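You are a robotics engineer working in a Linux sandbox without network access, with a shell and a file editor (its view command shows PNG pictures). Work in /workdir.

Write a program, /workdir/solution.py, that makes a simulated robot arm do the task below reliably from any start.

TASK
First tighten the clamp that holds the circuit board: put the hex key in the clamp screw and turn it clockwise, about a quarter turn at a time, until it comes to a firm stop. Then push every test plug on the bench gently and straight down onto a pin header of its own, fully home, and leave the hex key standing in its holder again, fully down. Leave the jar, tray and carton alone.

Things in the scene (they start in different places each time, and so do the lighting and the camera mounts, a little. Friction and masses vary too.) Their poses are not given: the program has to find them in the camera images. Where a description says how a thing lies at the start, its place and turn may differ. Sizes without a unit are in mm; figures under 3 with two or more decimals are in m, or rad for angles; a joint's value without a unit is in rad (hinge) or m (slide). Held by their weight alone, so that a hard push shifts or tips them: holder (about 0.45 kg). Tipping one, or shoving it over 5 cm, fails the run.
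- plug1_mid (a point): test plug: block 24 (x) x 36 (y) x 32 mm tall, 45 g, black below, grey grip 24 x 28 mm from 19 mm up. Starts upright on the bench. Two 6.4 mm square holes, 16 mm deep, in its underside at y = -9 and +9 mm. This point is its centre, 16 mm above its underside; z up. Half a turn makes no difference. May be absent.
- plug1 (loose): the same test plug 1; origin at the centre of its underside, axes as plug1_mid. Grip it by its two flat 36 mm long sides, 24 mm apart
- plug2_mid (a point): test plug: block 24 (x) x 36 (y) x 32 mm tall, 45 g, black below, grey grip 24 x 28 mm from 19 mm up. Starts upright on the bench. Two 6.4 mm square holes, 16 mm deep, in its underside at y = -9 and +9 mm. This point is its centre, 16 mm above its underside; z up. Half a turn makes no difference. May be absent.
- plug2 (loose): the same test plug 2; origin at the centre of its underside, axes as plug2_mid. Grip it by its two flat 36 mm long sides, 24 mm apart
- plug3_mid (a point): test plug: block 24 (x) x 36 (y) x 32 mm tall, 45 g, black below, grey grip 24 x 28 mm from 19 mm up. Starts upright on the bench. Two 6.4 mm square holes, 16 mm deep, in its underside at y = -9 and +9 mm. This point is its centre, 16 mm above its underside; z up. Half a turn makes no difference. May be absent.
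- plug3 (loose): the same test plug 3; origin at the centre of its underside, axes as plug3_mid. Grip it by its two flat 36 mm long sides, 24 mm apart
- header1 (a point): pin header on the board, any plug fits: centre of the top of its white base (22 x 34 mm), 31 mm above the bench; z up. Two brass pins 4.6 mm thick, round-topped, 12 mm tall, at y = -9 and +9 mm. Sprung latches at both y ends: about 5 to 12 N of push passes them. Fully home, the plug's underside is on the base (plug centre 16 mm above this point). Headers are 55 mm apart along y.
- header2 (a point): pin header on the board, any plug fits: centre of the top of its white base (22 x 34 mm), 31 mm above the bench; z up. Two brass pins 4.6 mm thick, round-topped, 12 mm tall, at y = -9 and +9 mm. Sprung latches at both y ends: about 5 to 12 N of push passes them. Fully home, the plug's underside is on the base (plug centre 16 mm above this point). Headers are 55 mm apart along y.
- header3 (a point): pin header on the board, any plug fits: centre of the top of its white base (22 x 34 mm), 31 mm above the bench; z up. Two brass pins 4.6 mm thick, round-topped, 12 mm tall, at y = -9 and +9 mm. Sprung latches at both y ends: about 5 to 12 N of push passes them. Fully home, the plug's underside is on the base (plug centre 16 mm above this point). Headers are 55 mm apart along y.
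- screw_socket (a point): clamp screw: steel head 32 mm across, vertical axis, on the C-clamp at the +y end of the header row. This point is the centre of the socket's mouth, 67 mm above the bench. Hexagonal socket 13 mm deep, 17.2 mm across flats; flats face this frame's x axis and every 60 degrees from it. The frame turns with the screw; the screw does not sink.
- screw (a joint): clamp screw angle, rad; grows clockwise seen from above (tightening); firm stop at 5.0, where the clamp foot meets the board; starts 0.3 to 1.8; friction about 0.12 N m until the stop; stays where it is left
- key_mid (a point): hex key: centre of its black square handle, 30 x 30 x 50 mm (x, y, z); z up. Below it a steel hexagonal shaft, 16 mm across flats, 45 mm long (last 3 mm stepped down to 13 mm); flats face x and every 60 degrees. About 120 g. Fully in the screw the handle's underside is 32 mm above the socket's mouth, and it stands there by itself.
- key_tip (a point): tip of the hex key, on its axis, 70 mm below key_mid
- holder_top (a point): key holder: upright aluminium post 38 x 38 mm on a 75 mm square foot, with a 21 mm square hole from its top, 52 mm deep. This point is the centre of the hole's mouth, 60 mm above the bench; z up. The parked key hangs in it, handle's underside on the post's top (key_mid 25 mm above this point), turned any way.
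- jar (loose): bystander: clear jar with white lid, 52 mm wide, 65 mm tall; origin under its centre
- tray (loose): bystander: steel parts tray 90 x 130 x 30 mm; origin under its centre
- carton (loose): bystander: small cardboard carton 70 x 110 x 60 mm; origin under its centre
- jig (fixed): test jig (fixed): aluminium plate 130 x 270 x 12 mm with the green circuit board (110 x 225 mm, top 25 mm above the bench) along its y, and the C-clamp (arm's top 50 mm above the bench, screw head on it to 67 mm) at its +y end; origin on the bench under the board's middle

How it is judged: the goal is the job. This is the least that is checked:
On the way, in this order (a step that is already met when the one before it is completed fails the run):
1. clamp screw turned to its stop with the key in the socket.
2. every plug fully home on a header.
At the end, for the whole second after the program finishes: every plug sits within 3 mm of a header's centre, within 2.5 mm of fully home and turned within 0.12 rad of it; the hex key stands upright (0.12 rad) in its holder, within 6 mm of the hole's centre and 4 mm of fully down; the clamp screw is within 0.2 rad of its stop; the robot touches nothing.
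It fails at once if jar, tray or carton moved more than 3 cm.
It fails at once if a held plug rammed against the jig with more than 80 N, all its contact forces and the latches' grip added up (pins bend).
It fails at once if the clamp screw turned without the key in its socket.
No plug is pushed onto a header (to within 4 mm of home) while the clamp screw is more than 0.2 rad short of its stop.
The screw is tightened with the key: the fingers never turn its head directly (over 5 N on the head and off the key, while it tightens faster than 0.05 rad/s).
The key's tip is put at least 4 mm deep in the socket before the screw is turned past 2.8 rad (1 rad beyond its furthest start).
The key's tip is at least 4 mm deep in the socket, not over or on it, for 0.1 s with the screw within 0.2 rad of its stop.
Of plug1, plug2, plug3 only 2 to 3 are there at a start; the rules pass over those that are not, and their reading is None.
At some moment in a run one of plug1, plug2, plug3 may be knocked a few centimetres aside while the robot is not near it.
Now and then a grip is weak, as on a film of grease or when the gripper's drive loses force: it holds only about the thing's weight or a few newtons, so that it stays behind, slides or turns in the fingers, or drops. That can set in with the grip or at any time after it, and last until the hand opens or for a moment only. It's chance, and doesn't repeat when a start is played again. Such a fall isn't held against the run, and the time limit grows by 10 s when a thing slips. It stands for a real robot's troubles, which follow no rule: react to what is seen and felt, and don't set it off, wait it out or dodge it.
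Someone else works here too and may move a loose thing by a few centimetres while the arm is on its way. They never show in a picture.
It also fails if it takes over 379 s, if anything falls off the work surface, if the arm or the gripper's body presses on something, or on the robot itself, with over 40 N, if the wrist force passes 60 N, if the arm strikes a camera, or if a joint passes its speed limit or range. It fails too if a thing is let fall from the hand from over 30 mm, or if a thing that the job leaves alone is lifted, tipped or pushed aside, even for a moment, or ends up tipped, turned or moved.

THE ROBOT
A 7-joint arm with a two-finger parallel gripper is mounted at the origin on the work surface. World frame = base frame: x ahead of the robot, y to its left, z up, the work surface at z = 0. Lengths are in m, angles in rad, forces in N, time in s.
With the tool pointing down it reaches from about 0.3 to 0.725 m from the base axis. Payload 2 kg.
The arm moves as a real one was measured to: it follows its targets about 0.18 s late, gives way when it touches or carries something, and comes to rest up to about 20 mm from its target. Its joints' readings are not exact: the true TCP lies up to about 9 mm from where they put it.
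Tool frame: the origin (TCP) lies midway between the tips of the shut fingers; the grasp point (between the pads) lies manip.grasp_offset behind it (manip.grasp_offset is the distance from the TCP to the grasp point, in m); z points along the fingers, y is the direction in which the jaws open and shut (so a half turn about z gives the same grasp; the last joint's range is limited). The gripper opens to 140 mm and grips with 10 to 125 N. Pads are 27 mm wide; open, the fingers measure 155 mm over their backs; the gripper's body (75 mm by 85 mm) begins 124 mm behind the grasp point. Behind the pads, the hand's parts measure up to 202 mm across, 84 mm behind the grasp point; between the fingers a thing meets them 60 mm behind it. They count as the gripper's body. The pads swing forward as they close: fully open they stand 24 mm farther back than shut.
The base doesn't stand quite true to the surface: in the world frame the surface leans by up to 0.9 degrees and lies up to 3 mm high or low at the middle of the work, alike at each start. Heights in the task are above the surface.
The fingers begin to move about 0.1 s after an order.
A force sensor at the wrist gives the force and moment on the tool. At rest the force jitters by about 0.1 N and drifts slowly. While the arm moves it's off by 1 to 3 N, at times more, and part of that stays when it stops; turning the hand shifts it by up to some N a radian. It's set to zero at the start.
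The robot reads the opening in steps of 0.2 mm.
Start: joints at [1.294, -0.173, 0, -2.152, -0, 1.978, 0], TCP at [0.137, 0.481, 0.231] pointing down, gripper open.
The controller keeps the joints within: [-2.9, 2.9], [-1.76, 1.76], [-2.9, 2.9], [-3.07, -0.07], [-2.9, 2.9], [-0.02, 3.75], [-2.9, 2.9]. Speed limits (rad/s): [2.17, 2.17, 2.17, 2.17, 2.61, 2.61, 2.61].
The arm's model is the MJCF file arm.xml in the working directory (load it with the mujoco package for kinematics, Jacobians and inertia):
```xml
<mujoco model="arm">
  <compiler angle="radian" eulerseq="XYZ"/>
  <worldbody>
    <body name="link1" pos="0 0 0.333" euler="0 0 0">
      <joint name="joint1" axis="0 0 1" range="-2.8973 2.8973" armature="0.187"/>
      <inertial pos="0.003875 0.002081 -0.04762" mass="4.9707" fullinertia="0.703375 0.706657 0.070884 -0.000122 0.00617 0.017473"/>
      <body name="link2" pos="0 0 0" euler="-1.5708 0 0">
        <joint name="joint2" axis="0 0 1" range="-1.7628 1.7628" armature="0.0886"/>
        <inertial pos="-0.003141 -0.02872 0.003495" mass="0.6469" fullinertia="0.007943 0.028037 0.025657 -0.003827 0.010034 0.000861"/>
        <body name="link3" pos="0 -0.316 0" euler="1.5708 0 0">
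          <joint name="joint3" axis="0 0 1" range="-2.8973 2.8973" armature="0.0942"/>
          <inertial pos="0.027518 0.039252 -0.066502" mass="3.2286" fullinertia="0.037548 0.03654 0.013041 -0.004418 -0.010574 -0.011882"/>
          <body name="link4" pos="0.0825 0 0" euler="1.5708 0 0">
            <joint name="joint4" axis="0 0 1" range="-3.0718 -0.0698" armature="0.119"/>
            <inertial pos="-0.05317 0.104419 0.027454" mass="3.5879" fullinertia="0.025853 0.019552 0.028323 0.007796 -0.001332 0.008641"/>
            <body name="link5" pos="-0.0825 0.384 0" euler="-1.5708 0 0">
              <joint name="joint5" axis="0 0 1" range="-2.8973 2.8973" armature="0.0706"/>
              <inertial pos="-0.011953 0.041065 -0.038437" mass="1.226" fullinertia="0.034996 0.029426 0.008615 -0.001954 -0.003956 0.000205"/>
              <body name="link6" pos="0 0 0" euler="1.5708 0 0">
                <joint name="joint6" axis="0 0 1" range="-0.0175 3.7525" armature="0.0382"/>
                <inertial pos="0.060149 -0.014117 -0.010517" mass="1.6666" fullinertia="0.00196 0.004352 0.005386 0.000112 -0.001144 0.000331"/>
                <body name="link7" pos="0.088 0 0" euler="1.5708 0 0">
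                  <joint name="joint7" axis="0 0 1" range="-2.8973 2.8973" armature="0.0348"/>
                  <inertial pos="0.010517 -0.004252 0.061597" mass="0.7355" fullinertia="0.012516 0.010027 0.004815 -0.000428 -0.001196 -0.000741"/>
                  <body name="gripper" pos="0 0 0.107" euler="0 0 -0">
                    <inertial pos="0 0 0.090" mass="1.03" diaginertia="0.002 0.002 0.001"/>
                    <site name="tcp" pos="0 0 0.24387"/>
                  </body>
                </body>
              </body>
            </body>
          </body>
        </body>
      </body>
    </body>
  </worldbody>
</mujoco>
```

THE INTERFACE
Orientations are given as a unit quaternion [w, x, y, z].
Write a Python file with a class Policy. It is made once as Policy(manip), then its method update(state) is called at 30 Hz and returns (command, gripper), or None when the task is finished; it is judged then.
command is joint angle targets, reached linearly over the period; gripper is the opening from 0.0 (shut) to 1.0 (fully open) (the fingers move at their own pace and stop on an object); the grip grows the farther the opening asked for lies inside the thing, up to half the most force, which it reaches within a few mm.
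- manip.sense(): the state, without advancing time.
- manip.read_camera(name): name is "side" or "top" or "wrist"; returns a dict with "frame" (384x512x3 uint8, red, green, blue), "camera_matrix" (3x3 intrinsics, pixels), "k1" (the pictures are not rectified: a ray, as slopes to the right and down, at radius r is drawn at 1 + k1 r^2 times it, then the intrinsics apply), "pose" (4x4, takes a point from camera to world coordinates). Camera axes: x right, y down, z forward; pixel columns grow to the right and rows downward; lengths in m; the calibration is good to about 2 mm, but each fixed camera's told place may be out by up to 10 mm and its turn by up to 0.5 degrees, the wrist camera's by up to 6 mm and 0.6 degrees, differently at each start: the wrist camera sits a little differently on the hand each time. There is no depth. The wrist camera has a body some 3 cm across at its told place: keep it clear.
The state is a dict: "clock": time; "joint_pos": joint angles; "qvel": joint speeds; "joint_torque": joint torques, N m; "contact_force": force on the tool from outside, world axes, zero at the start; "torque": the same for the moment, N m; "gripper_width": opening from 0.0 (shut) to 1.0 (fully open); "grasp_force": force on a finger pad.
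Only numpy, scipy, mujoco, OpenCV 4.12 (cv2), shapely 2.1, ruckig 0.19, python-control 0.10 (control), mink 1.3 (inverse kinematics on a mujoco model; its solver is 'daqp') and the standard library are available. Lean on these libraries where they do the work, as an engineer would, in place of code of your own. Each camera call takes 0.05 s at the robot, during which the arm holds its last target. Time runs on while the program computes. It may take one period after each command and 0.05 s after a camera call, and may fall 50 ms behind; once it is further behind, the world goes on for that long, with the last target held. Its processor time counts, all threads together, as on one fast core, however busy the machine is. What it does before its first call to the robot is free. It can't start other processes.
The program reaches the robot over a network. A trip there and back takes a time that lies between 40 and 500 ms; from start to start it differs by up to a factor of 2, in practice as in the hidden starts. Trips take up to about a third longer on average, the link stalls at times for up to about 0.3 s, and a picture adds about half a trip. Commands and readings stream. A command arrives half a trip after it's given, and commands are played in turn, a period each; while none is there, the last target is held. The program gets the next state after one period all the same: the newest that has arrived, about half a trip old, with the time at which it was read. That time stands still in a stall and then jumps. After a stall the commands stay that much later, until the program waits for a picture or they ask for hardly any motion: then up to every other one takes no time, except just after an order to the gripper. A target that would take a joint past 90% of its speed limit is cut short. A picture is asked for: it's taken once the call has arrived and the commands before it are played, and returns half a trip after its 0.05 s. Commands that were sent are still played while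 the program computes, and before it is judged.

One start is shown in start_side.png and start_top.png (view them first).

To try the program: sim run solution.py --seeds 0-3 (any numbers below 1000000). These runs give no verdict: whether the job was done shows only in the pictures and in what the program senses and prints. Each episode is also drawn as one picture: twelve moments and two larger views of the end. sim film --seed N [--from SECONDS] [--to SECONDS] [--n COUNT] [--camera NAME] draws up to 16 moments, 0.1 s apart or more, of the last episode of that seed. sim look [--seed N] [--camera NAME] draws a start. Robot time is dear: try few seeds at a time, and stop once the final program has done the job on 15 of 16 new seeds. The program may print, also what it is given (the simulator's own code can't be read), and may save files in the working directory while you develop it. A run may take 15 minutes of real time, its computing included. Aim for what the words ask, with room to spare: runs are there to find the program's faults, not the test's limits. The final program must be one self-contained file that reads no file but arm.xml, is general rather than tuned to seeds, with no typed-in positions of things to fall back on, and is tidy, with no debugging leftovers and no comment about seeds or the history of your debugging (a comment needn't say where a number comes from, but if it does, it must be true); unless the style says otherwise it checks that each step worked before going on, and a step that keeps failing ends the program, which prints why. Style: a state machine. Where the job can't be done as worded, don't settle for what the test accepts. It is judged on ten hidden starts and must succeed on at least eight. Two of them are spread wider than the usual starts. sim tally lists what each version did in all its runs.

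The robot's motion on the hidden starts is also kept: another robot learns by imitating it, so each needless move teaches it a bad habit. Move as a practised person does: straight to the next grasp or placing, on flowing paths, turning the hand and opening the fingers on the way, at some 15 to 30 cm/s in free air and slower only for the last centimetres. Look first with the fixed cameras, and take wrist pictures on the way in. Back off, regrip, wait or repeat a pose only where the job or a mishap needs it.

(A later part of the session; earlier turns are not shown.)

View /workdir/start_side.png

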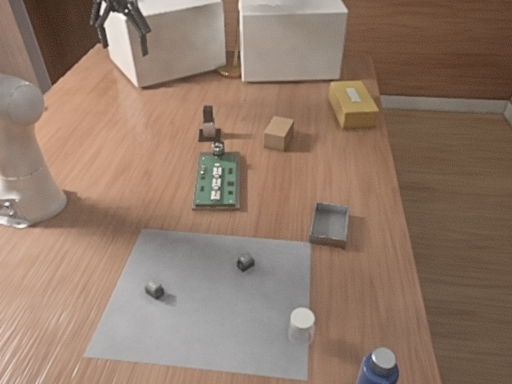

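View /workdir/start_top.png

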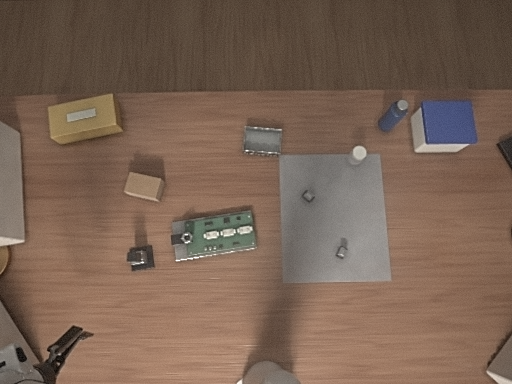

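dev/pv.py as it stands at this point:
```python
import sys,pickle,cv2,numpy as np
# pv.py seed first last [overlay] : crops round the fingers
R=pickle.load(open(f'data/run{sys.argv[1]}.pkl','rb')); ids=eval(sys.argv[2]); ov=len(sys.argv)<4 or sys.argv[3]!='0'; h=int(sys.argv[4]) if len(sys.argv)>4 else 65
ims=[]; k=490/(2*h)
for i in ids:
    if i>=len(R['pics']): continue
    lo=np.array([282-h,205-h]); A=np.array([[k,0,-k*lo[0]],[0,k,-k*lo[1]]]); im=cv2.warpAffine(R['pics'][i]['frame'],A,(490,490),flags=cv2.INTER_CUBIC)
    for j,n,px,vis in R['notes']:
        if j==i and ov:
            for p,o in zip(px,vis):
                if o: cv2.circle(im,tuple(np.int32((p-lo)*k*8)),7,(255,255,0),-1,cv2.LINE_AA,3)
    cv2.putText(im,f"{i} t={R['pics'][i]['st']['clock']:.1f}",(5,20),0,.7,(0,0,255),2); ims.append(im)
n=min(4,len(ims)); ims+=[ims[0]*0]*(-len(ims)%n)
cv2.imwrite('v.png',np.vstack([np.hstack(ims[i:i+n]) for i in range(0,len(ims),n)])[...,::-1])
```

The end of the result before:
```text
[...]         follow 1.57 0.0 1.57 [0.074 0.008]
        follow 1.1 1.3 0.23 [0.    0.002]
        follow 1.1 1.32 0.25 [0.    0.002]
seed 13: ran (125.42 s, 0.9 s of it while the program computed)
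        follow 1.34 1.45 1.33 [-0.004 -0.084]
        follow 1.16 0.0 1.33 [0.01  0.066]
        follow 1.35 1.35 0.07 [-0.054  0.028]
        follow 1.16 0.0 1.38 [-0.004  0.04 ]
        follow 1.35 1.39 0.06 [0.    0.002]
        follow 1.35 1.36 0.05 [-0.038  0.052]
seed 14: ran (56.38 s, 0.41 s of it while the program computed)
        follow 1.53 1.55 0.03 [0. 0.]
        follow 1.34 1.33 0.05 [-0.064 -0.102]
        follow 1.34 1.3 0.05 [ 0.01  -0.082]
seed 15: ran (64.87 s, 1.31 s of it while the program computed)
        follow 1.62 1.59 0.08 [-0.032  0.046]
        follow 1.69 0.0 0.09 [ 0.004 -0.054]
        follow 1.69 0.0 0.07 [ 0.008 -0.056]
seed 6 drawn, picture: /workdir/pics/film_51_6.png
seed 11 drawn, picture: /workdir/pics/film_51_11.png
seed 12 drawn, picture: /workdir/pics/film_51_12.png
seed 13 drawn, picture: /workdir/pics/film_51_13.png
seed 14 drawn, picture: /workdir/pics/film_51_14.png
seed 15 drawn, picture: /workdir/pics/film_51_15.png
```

```bash
cd /workdir; python dev/pv.py 13 '[20,23,24,25,26,27,36,37]' 1 110; cp v.png v1.png; python - <<'P'
import pickle,cv2,numpy as np
R=pickle.load(open('data/run15.pkl','rb')); print([p['name'] for p in R['pics']])
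ims=[R['pics'][i]['frame'] for i in (0,1,15,16,17,14)]
cv2.imwrite('v.png',np.vstack([np.hstack(ims[:3]),np.hstack(ims[3:])])[...,::-1])
P
sed -n '/20 plug/,$p' data/run13.txt | head -50
```

View /workdir/v1.png

View /workdir/v.png

```text
['top', 'side', 'wrist', 'wrist', 'wrist', 'wrist', 'wrist', 'wrist', 'wrist', 'wrist', 'side', 'wrist', 'wrist', 'wrist', 'side', 'wrist', 'top', 'side', 'top', 'side', 'top', 'side', 'top', 'side', 'top', 'side', 'top', 'side', 'top', 'side']
        20 plug 0.21 True [293.6, -322.2, -0.0, 1433.4] [0.24]
        20 plug 0.31 False [177.5, -319.1, 0.0, 1795.3] [0.7]
    FETCH_PLUG: no plug stands where one was expected
    77.3 SEARCH_BENCH
    clarity [(0.56, [0.31, -0.3])]
    plugs [(array([ 0.311, -0.303]), np.float64(2.44))]
    81.2 FETCH_PLUG
        err [-0.2  0.6 -0.2] [ 0. -2.] [ 0.2  0.5 -0.5] 45.9 0
        23 plug 0.71 True [298.2, -311.5, -0.0, 2410.0] [0.77]
    88.8 PUSH_PLUG
        err [-1.8 -1.  -0.2] [4. 2.] [ 1.4 -0.1 -0.1] 23.9 3
        24 held [0.53] [0.7, 0.1, -0.0, -6.4] [0.63]
        24 jig [525.6, 139.6, -0.1, -139.3, 2.3, 0.3, 229.8] [1.0, 0.7, 0.81, 1.0]
        err [-0.6 -0.2  5.8] [-2. -1.] [ 0.6 -1.2 20. ] 20.3 70
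        25 held [0.48] [-2.4, -0.2, -0.1, 3.3] [0.49]
        home 5.8 -0.1 20.0
    PUSH_PLUG: the plug stopped 5.8 mm short of home
    95.6 PUSH_PLUG
        err [-0.8 -0.9 -0.4] [4. 2.] [ 1.3 -0.2 -0.6] 20.3 68
        26 held [0.48] [0.5, -0.1, -0.1, -7.1] [0.64]
        26 jig [525.7, 139.7, -0.1, -139.8, 2.2, -0.6, 231.6] [1.0, 0.74, 0.94, 0.86]
        err [-0.1  0.5  5.5] [-2. -3.] [ 0.5 -0.1 19.7] 20.5 70
        27 held [0.46] [-0.3, 0.1, -0.1, 2.3] [0.48]
        home 5.5 -0.1 19.7
    PUSH_PLUG: the plug stopped 5.5 mm short of home
    100.3 PUSH_PLUG
        err [-0.9 -0.6 -0.4] [4. 2.] [ 1.4  0.  -0.6] 20.3 68
        28 held [0.48] [0.7, -0.1, -0.2, -11.6] [0.63]
        28 jig [525.5, 139.7, -0.2, -140.4, 2.5, 0.2, 231.7] [0.99, 0.69, 0.88, 0.86]
        err [0.1 1.  5.3] [-3. -4.] [ 0.7  0.5 19.5] 20.5 70
        29 held [0.49] [-0.2, 0.1, -0.1, -0.3] [0.46]
        home 5.3 -0.1 19.5
    PUSH_PLUG: the plug stopped 5.3 mm short of home
    105.0 PUSH_PLUG
        err [-0.7 -0.5 -0.1] [4. 2.] [ 1.4 -0.1 -0.7] 20.3 68
        30 held [0.48] [0.4, -0.1, -0.1, -7.6] [0.6]
        30 jig [525.7, 139.6, -0.2, -139.2, 1.7, -0.0, 231.0] [0.98, 0.74, 0.84, 0.86]
        err [-0.2  0.4  5. ] [-2. -3.] [ 0.8 -0.3 19.4] 20.3 70
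        31 held [0.5] [-0.0, 0.1, -0.2, -2.6] [0.54]
        home 5.0 -0.2 19.4
    PUSH_PLUG: the plug stopped 5.0 mm short of home
    109.5 PUSH_PLUG
        err [-0.9 -0.6 -0.1] [4. 2.] [ 1.4  0.  -0.6] 20.3 68
        32 held [0.5] [0.1, -0.2, -0.1, -1.4] [0.69]
        32 jig [525.6, 139.7, -0.1, -141.0, 2.3, -0.2, 230.5] [1.0, 0.74, 0.74, 0.86]
        err [-0.6  0.3  4.7] [-1. -2.] [ 0.8 -0.6 19.2] 20.3 70
        33 held [0.49] [0.0, 0.2, -0.1, -0.7] [0.52]
        home 4.7 -0.1 19.2
    PUSH_PLUG: the plug stopped 4.7 mm short of home
    114.4 PUSH_PLUG
```

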